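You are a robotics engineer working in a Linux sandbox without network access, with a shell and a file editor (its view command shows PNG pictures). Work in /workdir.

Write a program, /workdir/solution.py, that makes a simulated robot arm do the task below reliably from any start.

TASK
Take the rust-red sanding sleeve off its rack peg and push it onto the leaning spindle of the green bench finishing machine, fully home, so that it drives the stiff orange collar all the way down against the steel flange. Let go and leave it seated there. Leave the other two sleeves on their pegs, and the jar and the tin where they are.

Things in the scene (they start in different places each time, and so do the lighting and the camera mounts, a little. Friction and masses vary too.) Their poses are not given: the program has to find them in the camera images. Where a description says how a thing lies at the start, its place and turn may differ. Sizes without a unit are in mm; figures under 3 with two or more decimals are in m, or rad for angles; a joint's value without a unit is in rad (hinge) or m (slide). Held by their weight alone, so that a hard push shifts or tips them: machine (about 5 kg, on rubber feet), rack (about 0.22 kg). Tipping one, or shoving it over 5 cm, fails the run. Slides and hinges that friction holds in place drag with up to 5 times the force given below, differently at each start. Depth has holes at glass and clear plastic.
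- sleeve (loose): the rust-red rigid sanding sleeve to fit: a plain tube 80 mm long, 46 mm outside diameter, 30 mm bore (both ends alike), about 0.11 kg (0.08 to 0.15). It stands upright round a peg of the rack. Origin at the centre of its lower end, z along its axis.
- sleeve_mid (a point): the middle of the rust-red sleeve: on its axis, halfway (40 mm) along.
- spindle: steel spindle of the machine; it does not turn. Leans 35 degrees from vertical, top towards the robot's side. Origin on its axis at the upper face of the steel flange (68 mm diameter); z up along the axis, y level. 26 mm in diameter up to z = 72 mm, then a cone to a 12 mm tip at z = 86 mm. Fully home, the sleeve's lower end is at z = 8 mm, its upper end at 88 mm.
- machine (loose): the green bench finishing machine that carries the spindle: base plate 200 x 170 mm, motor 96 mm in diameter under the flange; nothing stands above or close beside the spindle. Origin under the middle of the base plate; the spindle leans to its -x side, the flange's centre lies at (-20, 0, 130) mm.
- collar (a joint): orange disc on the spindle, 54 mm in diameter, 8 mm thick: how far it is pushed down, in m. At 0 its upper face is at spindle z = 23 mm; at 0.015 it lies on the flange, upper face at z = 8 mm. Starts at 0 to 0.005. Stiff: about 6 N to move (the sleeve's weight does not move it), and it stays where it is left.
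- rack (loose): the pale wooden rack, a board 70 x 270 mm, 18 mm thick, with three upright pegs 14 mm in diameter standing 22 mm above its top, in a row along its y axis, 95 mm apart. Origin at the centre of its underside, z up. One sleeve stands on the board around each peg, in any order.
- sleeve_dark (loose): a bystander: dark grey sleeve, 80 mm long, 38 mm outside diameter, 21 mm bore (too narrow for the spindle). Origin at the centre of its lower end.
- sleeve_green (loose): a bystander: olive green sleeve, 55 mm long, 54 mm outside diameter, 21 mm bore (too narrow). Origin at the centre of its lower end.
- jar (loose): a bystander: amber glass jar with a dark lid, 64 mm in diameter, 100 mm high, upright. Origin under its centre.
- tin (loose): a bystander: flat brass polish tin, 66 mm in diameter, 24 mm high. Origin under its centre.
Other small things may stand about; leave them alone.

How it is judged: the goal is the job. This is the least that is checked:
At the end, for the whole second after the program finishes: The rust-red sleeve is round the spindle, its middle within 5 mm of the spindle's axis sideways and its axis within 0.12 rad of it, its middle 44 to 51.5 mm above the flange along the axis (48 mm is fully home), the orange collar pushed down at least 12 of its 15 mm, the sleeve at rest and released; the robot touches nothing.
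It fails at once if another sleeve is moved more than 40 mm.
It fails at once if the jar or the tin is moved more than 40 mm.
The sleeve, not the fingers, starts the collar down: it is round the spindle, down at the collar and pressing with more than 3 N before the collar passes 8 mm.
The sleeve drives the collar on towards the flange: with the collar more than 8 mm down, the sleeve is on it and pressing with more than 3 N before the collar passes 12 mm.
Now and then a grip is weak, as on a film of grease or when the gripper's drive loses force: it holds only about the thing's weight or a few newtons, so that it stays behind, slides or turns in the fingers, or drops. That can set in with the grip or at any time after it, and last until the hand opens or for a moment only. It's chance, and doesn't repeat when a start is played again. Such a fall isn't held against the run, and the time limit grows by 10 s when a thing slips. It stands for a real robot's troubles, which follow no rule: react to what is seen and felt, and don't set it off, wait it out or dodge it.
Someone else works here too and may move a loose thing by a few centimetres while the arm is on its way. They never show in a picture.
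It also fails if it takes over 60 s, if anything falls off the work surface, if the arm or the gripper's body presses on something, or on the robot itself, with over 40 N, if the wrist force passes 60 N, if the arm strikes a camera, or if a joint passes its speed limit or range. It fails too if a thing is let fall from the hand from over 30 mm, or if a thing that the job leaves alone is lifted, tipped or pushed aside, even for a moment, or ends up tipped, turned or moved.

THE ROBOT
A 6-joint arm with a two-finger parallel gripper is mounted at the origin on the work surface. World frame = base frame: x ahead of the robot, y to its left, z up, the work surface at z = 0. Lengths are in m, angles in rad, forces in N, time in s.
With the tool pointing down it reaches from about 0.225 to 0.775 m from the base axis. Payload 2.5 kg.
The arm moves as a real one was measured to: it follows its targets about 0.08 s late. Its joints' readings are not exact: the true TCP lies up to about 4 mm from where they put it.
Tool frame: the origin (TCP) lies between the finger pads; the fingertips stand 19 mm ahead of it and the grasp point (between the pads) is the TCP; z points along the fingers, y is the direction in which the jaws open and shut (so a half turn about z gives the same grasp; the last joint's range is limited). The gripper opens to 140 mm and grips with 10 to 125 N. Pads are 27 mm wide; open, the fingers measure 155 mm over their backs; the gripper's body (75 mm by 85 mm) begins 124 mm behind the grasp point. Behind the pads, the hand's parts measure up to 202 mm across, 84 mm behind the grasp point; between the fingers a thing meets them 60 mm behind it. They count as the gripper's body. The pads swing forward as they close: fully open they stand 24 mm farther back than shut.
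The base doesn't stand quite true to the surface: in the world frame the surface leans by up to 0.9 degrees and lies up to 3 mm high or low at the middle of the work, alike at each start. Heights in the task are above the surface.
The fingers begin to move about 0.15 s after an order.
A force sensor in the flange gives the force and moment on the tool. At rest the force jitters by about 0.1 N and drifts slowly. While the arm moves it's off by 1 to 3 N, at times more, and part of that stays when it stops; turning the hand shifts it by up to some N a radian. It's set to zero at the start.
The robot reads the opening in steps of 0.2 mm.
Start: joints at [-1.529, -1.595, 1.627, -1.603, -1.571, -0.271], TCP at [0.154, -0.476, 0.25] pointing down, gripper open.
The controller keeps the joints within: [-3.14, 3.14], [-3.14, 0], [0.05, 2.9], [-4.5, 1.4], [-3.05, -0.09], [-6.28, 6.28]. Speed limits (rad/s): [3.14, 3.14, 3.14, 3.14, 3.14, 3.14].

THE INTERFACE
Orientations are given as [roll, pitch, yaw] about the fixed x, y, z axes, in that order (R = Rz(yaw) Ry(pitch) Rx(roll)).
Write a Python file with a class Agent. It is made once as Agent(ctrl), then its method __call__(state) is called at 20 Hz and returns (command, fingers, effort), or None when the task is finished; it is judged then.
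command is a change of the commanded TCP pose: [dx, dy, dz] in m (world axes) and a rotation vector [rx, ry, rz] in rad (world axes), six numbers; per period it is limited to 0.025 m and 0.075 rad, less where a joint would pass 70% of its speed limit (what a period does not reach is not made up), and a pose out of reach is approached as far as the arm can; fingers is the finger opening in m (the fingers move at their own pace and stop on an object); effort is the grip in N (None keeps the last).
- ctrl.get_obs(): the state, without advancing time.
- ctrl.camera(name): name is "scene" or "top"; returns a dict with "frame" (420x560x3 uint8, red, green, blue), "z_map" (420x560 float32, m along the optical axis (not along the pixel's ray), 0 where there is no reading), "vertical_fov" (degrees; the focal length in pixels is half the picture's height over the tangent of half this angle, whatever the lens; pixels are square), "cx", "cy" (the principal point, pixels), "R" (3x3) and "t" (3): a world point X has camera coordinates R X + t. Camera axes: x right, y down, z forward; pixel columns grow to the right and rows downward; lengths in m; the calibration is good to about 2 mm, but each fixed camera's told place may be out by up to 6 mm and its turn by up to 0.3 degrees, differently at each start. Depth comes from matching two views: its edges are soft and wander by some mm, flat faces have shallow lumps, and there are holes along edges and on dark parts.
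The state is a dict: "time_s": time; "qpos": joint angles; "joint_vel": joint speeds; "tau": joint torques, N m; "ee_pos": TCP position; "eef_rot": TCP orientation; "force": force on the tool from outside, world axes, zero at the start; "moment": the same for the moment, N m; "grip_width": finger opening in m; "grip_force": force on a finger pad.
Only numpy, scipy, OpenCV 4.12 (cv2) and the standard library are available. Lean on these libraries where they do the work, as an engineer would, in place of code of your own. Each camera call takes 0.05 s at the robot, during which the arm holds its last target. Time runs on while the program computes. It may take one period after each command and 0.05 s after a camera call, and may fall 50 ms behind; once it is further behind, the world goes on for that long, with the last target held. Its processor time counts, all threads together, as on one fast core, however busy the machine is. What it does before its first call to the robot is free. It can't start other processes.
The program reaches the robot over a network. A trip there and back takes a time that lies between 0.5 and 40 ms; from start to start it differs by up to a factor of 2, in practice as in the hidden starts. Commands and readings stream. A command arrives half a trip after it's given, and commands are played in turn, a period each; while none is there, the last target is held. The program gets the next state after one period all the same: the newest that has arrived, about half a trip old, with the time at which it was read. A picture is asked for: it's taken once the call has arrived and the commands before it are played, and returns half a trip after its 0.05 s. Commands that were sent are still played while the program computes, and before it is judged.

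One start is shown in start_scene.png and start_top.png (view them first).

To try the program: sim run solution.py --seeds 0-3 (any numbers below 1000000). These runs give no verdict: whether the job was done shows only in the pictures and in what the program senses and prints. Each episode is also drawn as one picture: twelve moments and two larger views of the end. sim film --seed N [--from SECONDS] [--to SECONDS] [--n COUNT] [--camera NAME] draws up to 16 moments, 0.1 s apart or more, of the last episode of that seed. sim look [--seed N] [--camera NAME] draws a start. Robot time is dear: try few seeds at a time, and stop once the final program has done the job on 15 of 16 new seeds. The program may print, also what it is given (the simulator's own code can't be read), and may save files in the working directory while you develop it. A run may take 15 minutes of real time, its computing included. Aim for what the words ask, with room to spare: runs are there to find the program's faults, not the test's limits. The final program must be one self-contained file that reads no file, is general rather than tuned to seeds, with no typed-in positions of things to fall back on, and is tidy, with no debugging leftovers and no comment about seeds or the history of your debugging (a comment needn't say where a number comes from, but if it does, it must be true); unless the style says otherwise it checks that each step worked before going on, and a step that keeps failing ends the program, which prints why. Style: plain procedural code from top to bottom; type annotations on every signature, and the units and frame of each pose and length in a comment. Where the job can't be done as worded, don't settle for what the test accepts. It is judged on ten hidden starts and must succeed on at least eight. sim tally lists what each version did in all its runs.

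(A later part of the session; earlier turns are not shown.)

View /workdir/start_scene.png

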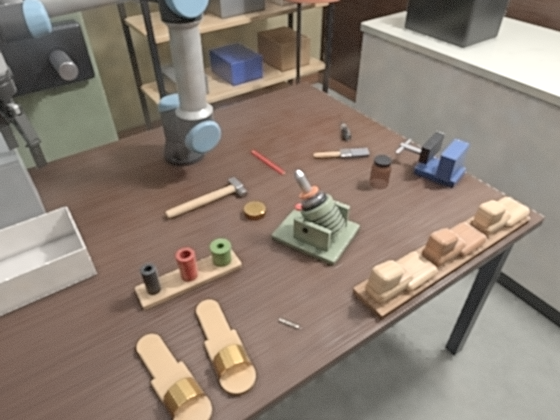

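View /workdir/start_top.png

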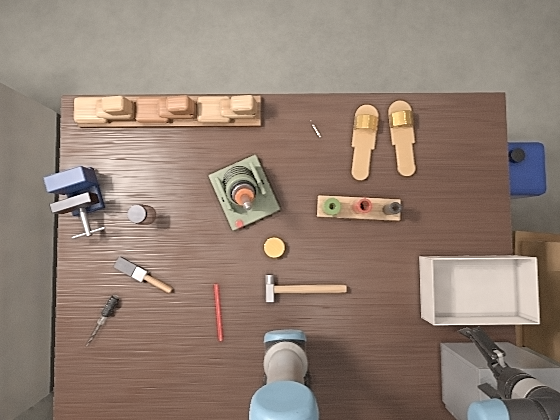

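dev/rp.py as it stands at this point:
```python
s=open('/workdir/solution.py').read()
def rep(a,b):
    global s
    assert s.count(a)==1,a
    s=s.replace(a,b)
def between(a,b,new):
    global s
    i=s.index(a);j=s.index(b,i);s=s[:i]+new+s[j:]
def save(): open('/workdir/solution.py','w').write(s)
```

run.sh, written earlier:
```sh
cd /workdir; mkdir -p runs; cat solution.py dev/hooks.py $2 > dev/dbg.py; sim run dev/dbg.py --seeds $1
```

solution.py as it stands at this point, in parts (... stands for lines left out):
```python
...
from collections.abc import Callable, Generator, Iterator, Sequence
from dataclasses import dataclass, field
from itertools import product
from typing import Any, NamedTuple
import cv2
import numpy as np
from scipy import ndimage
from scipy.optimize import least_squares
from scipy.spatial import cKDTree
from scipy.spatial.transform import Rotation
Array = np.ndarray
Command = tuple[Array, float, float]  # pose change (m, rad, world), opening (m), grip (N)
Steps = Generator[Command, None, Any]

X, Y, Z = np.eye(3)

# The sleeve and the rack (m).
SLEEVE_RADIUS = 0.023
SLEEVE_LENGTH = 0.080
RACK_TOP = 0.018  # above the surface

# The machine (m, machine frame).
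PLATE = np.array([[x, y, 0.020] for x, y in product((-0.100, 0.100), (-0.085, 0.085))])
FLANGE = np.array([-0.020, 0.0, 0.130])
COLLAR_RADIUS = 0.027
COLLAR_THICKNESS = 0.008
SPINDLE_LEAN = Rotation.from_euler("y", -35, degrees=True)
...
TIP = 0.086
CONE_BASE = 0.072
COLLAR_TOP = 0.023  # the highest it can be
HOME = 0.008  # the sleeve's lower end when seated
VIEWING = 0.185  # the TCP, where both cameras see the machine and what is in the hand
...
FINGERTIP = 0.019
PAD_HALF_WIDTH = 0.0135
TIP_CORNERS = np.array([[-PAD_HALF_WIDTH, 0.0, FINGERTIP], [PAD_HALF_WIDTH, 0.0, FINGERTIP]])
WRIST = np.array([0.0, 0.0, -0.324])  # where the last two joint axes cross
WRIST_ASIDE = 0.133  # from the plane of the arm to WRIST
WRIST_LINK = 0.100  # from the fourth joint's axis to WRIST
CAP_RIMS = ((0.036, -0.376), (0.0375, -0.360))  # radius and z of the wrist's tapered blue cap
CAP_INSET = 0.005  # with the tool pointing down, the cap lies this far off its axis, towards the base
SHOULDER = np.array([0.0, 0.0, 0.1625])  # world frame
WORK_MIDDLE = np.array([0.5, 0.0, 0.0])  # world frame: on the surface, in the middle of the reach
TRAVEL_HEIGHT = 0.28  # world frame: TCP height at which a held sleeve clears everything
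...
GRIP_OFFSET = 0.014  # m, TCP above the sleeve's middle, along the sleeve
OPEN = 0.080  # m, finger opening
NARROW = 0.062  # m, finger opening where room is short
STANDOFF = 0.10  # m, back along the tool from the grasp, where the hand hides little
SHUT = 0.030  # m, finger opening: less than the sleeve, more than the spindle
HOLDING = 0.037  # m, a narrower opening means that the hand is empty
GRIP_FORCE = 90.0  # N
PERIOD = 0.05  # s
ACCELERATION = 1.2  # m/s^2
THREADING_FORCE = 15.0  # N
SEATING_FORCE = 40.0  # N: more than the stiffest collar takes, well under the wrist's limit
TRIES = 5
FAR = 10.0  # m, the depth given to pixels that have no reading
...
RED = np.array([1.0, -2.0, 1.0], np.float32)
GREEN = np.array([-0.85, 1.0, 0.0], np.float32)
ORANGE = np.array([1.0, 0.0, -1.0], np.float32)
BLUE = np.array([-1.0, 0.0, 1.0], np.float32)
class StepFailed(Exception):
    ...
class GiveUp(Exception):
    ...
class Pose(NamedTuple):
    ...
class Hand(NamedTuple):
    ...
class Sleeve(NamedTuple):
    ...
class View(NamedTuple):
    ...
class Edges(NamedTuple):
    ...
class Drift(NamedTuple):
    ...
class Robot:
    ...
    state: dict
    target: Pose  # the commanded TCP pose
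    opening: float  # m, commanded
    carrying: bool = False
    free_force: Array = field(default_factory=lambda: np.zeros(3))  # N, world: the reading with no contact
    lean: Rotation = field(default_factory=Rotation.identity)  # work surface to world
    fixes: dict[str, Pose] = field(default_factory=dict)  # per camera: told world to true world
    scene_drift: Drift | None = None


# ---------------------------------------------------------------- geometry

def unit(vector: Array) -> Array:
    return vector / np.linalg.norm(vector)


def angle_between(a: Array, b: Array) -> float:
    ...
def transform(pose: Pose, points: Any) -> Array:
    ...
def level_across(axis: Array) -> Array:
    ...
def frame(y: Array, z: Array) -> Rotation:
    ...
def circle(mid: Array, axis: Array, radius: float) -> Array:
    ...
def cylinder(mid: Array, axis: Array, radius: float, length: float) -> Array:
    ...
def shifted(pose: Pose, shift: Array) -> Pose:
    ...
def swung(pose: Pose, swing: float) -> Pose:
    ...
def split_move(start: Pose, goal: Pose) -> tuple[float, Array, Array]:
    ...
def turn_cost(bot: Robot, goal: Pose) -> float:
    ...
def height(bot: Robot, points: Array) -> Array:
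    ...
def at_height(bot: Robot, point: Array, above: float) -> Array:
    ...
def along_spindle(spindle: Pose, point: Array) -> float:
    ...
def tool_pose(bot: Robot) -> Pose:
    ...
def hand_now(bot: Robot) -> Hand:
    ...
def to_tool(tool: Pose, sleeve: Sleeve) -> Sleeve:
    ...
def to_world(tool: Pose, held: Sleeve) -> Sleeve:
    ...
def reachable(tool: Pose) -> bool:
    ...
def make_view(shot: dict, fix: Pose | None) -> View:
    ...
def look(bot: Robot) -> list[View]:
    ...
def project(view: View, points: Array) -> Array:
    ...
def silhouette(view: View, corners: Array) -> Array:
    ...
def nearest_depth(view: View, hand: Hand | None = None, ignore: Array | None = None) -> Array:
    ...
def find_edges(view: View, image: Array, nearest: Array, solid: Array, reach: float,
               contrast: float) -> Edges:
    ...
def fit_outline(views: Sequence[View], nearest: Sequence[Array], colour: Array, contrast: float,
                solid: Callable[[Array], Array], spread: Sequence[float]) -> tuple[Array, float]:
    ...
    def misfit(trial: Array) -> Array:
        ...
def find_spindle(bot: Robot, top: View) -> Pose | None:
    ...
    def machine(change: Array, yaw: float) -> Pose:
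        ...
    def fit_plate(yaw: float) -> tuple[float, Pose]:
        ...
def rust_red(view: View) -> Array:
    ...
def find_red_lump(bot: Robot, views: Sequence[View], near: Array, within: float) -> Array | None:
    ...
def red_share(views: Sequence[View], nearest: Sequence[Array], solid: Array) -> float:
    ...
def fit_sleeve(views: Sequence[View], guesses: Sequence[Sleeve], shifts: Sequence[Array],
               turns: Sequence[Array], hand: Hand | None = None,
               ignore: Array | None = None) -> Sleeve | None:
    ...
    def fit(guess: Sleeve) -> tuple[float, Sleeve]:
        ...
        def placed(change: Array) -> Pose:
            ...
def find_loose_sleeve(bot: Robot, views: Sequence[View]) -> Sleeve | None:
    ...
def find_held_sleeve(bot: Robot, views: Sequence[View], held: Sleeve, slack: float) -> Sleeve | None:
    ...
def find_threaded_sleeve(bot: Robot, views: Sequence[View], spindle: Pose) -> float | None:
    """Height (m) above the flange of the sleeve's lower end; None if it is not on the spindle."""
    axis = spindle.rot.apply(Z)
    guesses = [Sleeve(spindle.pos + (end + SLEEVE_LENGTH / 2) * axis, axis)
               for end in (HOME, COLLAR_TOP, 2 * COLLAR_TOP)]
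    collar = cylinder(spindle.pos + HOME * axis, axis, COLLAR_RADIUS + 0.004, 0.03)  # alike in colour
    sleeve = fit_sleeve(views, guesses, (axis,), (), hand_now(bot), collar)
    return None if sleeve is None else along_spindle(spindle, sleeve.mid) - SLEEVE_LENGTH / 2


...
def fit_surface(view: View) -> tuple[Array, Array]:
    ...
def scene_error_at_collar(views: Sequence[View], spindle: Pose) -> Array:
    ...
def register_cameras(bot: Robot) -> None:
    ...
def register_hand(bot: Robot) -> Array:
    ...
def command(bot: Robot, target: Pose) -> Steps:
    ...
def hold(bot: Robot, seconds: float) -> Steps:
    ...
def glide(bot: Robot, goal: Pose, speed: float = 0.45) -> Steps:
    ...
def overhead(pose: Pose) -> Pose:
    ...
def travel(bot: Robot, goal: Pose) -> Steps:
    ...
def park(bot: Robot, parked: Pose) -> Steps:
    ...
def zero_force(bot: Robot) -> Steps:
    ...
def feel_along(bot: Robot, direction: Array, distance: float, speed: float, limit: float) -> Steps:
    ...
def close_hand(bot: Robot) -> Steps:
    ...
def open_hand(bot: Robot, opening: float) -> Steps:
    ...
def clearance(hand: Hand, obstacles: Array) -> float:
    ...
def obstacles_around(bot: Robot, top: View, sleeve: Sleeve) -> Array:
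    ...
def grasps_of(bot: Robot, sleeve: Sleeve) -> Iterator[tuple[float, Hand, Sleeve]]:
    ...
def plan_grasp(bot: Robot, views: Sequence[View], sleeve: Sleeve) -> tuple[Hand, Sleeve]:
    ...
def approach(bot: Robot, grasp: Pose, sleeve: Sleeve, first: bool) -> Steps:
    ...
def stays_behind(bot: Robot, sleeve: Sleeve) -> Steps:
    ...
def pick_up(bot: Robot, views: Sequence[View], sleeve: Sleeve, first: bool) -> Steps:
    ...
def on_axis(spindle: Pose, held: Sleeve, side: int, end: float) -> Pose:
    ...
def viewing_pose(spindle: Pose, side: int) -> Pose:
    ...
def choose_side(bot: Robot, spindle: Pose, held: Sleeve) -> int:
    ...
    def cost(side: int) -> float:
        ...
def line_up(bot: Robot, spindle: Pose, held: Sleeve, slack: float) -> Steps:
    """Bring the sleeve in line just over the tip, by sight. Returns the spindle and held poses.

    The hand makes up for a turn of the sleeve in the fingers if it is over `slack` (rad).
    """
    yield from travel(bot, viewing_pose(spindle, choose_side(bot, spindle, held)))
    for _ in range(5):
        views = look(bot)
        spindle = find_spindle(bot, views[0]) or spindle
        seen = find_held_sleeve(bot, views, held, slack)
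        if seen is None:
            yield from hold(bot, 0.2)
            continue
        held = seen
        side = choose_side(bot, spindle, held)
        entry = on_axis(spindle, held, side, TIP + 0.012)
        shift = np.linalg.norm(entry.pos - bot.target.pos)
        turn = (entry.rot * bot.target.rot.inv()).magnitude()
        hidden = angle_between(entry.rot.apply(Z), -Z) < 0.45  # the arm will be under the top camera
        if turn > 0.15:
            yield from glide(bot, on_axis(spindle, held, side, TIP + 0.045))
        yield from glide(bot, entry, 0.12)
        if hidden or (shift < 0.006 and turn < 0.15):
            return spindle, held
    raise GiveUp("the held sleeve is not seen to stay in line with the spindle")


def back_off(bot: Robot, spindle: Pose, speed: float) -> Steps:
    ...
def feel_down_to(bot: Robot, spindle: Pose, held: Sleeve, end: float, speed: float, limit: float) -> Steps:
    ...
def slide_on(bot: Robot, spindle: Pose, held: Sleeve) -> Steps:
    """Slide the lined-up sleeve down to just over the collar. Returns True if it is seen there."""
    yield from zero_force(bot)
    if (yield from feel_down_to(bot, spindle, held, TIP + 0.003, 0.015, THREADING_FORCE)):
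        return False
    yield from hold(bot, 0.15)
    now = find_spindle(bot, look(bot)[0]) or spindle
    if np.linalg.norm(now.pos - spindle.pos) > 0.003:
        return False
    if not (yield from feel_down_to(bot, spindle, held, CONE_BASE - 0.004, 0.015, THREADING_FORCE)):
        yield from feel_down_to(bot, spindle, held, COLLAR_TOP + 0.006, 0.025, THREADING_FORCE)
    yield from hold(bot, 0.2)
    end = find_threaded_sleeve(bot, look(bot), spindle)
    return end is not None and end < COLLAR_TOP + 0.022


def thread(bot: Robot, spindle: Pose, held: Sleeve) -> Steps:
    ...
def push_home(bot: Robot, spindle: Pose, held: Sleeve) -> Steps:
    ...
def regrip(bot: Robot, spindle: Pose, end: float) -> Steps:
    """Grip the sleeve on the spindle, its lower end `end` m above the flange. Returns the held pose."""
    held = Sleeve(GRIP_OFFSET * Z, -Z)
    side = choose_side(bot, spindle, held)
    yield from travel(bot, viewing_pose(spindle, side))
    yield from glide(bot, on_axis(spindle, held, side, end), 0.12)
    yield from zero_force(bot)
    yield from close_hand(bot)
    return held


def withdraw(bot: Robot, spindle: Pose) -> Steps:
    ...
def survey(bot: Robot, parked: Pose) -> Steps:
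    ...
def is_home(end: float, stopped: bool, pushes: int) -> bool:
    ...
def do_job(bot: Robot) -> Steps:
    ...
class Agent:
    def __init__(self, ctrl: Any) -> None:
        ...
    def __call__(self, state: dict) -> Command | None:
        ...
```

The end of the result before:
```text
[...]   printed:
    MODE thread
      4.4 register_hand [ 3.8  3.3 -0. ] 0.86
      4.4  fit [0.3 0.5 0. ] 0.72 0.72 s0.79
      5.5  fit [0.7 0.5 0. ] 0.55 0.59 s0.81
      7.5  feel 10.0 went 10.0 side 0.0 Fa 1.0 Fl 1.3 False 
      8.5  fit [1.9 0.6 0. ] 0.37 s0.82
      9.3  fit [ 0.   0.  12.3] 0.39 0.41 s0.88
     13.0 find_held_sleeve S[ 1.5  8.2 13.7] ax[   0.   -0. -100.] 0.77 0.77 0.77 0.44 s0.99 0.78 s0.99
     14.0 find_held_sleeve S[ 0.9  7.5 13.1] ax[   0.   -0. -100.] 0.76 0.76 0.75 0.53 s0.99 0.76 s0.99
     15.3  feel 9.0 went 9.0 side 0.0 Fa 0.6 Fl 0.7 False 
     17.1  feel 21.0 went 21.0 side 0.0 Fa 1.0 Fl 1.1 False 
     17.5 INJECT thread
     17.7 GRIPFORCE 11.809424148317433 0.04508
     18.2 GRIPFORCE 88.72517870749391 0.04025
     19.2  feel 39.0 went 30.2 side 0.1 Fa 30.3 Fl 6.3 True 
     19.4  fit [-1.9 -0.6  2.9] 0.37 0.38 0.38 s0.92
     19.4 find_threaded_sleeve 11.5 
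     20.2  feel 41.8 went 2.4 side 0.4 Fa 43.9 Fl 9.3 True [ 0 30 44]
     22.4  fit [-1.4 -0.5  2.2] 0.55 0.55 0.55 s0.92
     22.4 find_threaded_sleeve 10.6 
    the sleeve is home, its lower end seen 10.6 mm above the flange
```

```bash
cd /workdir; sim film --seed 24 --from 28.9 --to 29.77 --n 8
```

View /workdir/pics/part_3_24.png

```text
picture: /workdir/pics/part_3_24.png
```

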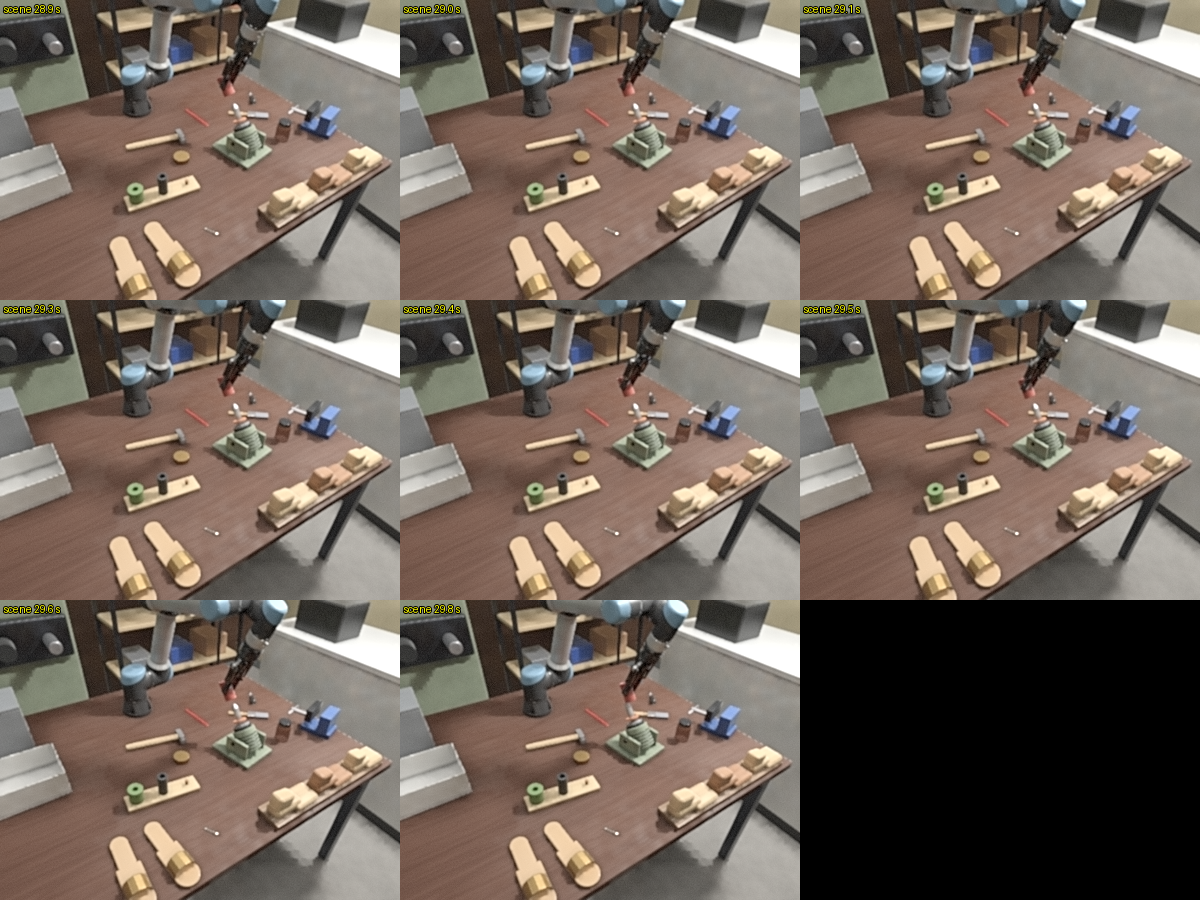

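```bash
cd /workdir/dev; cat > ed8.py <<'E'
from rp import *
import rp
rep("VIEWING = ","ENTRY = 0.114  # the sleeve's lower end, still clear of the tip however the machine is shifted\nVIEWING = ")
rep("side, TIP + 0.012)","side, ENTRY)")
rep("side, TIP + 0.045))","side, ENTRY + 0.017))")
between("    if (yield from feel_down_to(bot, spindle, held, TIP + 0.003","    if not (yield from feel_down_to(bot, spindle, held, CONE_BASE",'''    for end in np.linspace(ENTRY, TIP + 0.002, 5)[1:]:  # the machine may yet be moved: keep looking
        if (yield from feel_down_to(bot, spindle, held, end, 0.015, THREADING_FORCE)):
            return False
        now = find_spindle(bot, look(bot)[0]) or spindle
        if np.linalg.norm(now.pos - spindle.pos) > 0.003:
            return False
''')
rep("    scene_drift: Drift | None = None\n","    scene_drift: Drift | None = None\n    jaw_error: Array = field(default_factory=lambda: np.zeros(3))  # m, world: jaws' seen middle less TCP\n")
rep('''        held = seen
''','''        held = seen
        bot.jaw_error = bot.target.rot.apply(held.mid * Y)
''')
rep("glide(bot, on_axis(spindle, held, side, end), 0.12)","glide(bot, shifted(on_axis(spindle, held, side, end), -bot.jaw_error), 0.12)")
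rep('''    guesses = [Sleeve(spindle.pos + (end + SLEEVE_LENGTH / 2) * axis, axis)
''','''    guesses = [Sleeve(transform(spindle, [-PLAY, 0.0, end + SLEEVE_LENGTH / 2]), axis)
''')
rep("RACK_TOP =","PLAY = 0.002  # by which the sleeve sags off the axis of the leaning spindle\nRACK_TOP =")
save()
E
python3 ed8.py; rm ../runs/*; i=23; for m in push lift; do echo $m > mode; bash run.sh $i-$i dev/inj_mix.py | grep -v -e "^      [0-9]\.[0-9]" -e find_spindle -e drawn -e saved -e "1 run" -e " fit "; i=$((i+1)); done; bash run.sh 16-16 | grep -v -e "^      [0-9]\.[0-9]" -e " fit "
```

```text
seed 23: ran (37.87 s, 0.38 s of it while the program computed)
  peaks (forces smoothed over 0.04 s; joint_speed as a share of its limit): {'wrist_N': 43.3, 'joint_speed': 0.41}; upsets: ['machine was moved 27 mm at 13.6 s']
  printed:
    MODE push
     13.0 find_held_sleeve S[ 1.3 -8.3 13.2] ax[   0.   -0. -100.] 0.82 0.82 0.81 0.81 s1.00 0.78 s1.00
     13.8 find_held_sleeve S[ 1.1 -8.2 12.9] ax[   0.   -0. -100.] 0.83 0.81 0.82 0.82 s1.00 0.80 s1.00
     14.8 find_held_sleeve S[ 1.  -8.4 13.4] ax[   0.   -0. -100.] 0.77 0.79 0.77 0.78 s1.00 0.77 s1.00
     15.9  feel 6.5 went 6.5 side 0.0 Fa 0.6 Fl 0.8 False 
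     16.5  feel 6.5 went 6.5 side 0.0 Fa 0.2 Fl 0.8 False 
     17.2  feel 6.5 went 6.5 side 0.0 Fa 0.8 Fl 0.6 False 
     17.8  feel 6.5 went 6.5 side 0.0 Fa 0.8 Fl 0.7 False 
     19.4  feel 20.0 went 20.0 side 0.0 Fa 1.0 Fl 1.1 False 
     21.1  feel 39.0 went 39.0 side 0.0 Fa 1.3 Fl 1.2 False 
     21.2 find_threaded_sleeve 29.8 
     21.2 INJECT push
     21.7 GRIPFORCE 1.0760409152135253 0.04738
     25.7  feel 33.0 went 33.0 side 0.0 Fa 2.7 Fl 1.6 False [1 2 2 2 2 2 2 2 2 2 2 2 1 2 2 2 2 3]
     26.1 GRIPFORCE 0.17156419969978742 0.04761
     28.3 find_threaded_sleeve 22.5 
    the sleeve is on the spindle but not known to be home: pushing again
     33.9  feel 26.5 went 13.5 side 0.8 Fa 42.0 Fl 11.2 True [ 7 10 10 11 11 11 11 11 20 40  0]
     36.4 find_threaded_sleeve 10.6 
    the sleeve is home, its lower end seen 10.6 mm above the flange
seed 24: ran (54.44 s, 0.54 s of it while the program computed)
  peaks (forces smoothed over 0.04 s; joint_speed as a share of its limit): {'wrist_N': 41.5, 'joint_speed': 0.49}; upsets: ['machine was moved 35 mm at 33.6 s']
  printed:
    MODE lift
     10.6 INJECT lift
     10.8 GRIPFORCE 49.22247855730259 0.0437
    the sleeve slipped out of the hand
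     11.3 GRIPFORCE 0.0 0.03542
     14.2 find_threaded_sleeve None 
     14.2 find_loose_sleeve S[700.4 -59.2  21.6] ax[99.1 13.6 -0.5] 
     14.2 plan_grasp P[686.6 -61.1  34.9] [-180.   -29.7    7.8] open 0.08 S[700.4 -59.2  21.6] ax[-99.1 -13.6   0.5] 
     22.3  feel 30.0 went 30.0 side 0.0 Fa 0.6 Fl 1.2 False 
     23.4 GRIPFORCE 7.963291592895985 0.04623
    the sleeve stayed behind: gripping again
     24.0 GRIPFORCE 7.910439672377834 0.04071
     30.2 find_held_sleeve S[ 3.7  0.1 15.9] ax[-86.6  -0.  -50. ] 0.63 0.63 0.63 0.42 s0.99 0.62 s0.99
     33.2  feel 6.5 went 6.5 side 0.0 Fa 0.3 Fl 0.8 False 
     33.8  feel 6.5 went 2.9 side 0.0 Fa 26.2 Fl 4.2 True 
    the machine was moved or the sleeve did not go on: lining up again
     36.2 find_held_sleeve S[ 3.8 -0.7 16. ] ax[-86.6  -0.  -50. ] 0.58 0.60 0.58 0.47 s1.00 0.58 s1.00
     39.2  feel 6.5 went 6.5 side 0.0 Fa 0.6 Fl 0.8 False 
     39.8  feel 6.5 went 6.5 side 0.0 Fa 0.6 Fl 0.7 False 
     40.5  feel 6.5 went 6.5 side 0.0 Fa 0.8 Fl 0.7 False 
     41.1  feel 6.5 went 6.5 side 0.0 Fa 0.3 Fl 0.9 False 
     42.8  feel 20.0 went 20.0 side 0.5 Fa 9.7 Fl 8.0 False 
     44.6  feel 39.0 went 39.0 side 1.8 Fa 2.3 Fl 8.2 False 
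     44.8 find_threaded_sleeve 28.4 
     49.2  feel 31.1 went 23.2 side 1.9 Fa 41.5 Fl 7.5 True [ 1  2  1  1 14 12 12 12 12 12 12 12 11 19 30 36 40  0]
     52.9 find_threaded_sleeve 8.8 
    the sleeve is home, its lower end seen 8.8 mm above the flange
seed 16: ran (32.77 s, 0.52 s of it while the program computed)
  peaks (forces smoothed over 0.04 s; joint_speed as a share of its limit): {'wrist_N': 43.43, 'joint_speed': 0.4}; upsets: ['machine was moved 20 mm at 15.7 s']
  printed:
     12.7 find_spindle P[562.3 123.9 130.3] [  0.3 -34.8   4.1] 0.89 0.46
     12.7 find_held_sleeve S[-3.8 -2.  16.9] ax[  -0.    0. -100.] 0.68 0.47 0.69 0.69 s1.00 0.66 s0.99
     13.5 find_spindle P[562.3 123.9 130.3] [  0.3 -34.8   4.1] 0.89 0.47
     13.5 find_held_sleeve S[-4.1 -2.8 17. ] ax[  -0.    0. -100.] 0.69 0.48 0.69 0.69 s1.00 0.64 s0.99
     14.8  feel 6.5 went 6.5 side 0.0 Fa 0.4 Fl 1.2 False 
     14.8 find_spindle P[562.3 123.9 130.3] [  0.3 -34.8   4.1] 0.89 0.48
     15.4  feel 6.5 went 6.5 side 0.0 Fa 0.7 Fl 1.4 False 
     15.4 find_spindle P[562.3 123.8 130.3] [  0.3 -34.8   4.1] 0.88 0.46
     16.0  feel 6.5 went 6.5 side 0.0 Fa 0.6 Fl 1.7 False 
     16.0 find_spindle P[581.9 120.  130.2] [  0.3 -34.8   4.1] 0.89 0.46
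    the machine was moved or the sleeve did not go on: lining up again
     17.6 find_spindle P[582.1 120.  130.2] [  0.3 -34.8   4.1] 0.92 0.46
     17.6 find_held_sleeve S[-3.7 -2.6 16.9] ax[  -0.    0. -100.] 0.70 0.66 0.68 0.70 s1.00 0.68 s1.00
     18.5 find_spindle P[581.9 120.  130.2] [  0.3 -34.8   4.1] 0.88 0.46
     18.5 find_held_sleeve S[-4.3 -2.6 17. ] ax[  -0.    0. -100.] 0.69 0.46 0.69 0.69 s0.99 0.68 s0.99
     19.7  feel 6.5 went 6.5 side 0.0 Fa 0.2 Fl 1.0 False 
     19.7 find_spindle P[581.9 120.  130.2] [  0.3 -34.8   4.1] 0.88 0.46
     20.3  feel 6.5 went 6.5 side 0.0 Fa 0.1 Fl 1.4 False 
     20.3 find_spindle P[581.8 119.9 130.2] [  0.3 -34.8   4.1] 0.88 0.46
     21.0  feel 6.5 went 6.5 side 0.0 Fa 0.3 Fl 1.4 False 
     21.0 find_spindle P[581.9 120.  130.2] [  0.3 -34.8   4.1] 0.88 0.47
     21.6  feel 6.5 went 6.5 side 0.0 Fa 0.3 Fl 1.2 False 
     21.6 find_spindle P[581.9 120.  130.2] [  0.3 -34.8   4.1] 0.87 0.46
     23.1  feel 20.0 went 20.0 side 0.0 Fa 0.3 Fl 1.5 False 
     24.7  feel 39.0 went 39.0 side 0.0 Fa 0.7 Fl 1.9 False 
     24.9 find_threaded_sleeve 27.5 
     28.8  feel 33.0 went 22.3 side 0.5 Fa 42.8 Fl 9.1 True [ 0  0  0 -1 11 11 11 11 12 12 11 12 11 28 41]
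     31.2 find_spindle P[582.1 120.  130.2] [  0.3 -34.8   4.1] 0.97 0.26
     31.2 find_threaded_sleeve 7.9 
    the sleeve is home, its lower end seen 7.9 mm above the flange
     31.2 saved /workdir/runs/2198052.pkl
seed 16 drawn, picture: /workdir/pics/film_55_16.png
1 run
```

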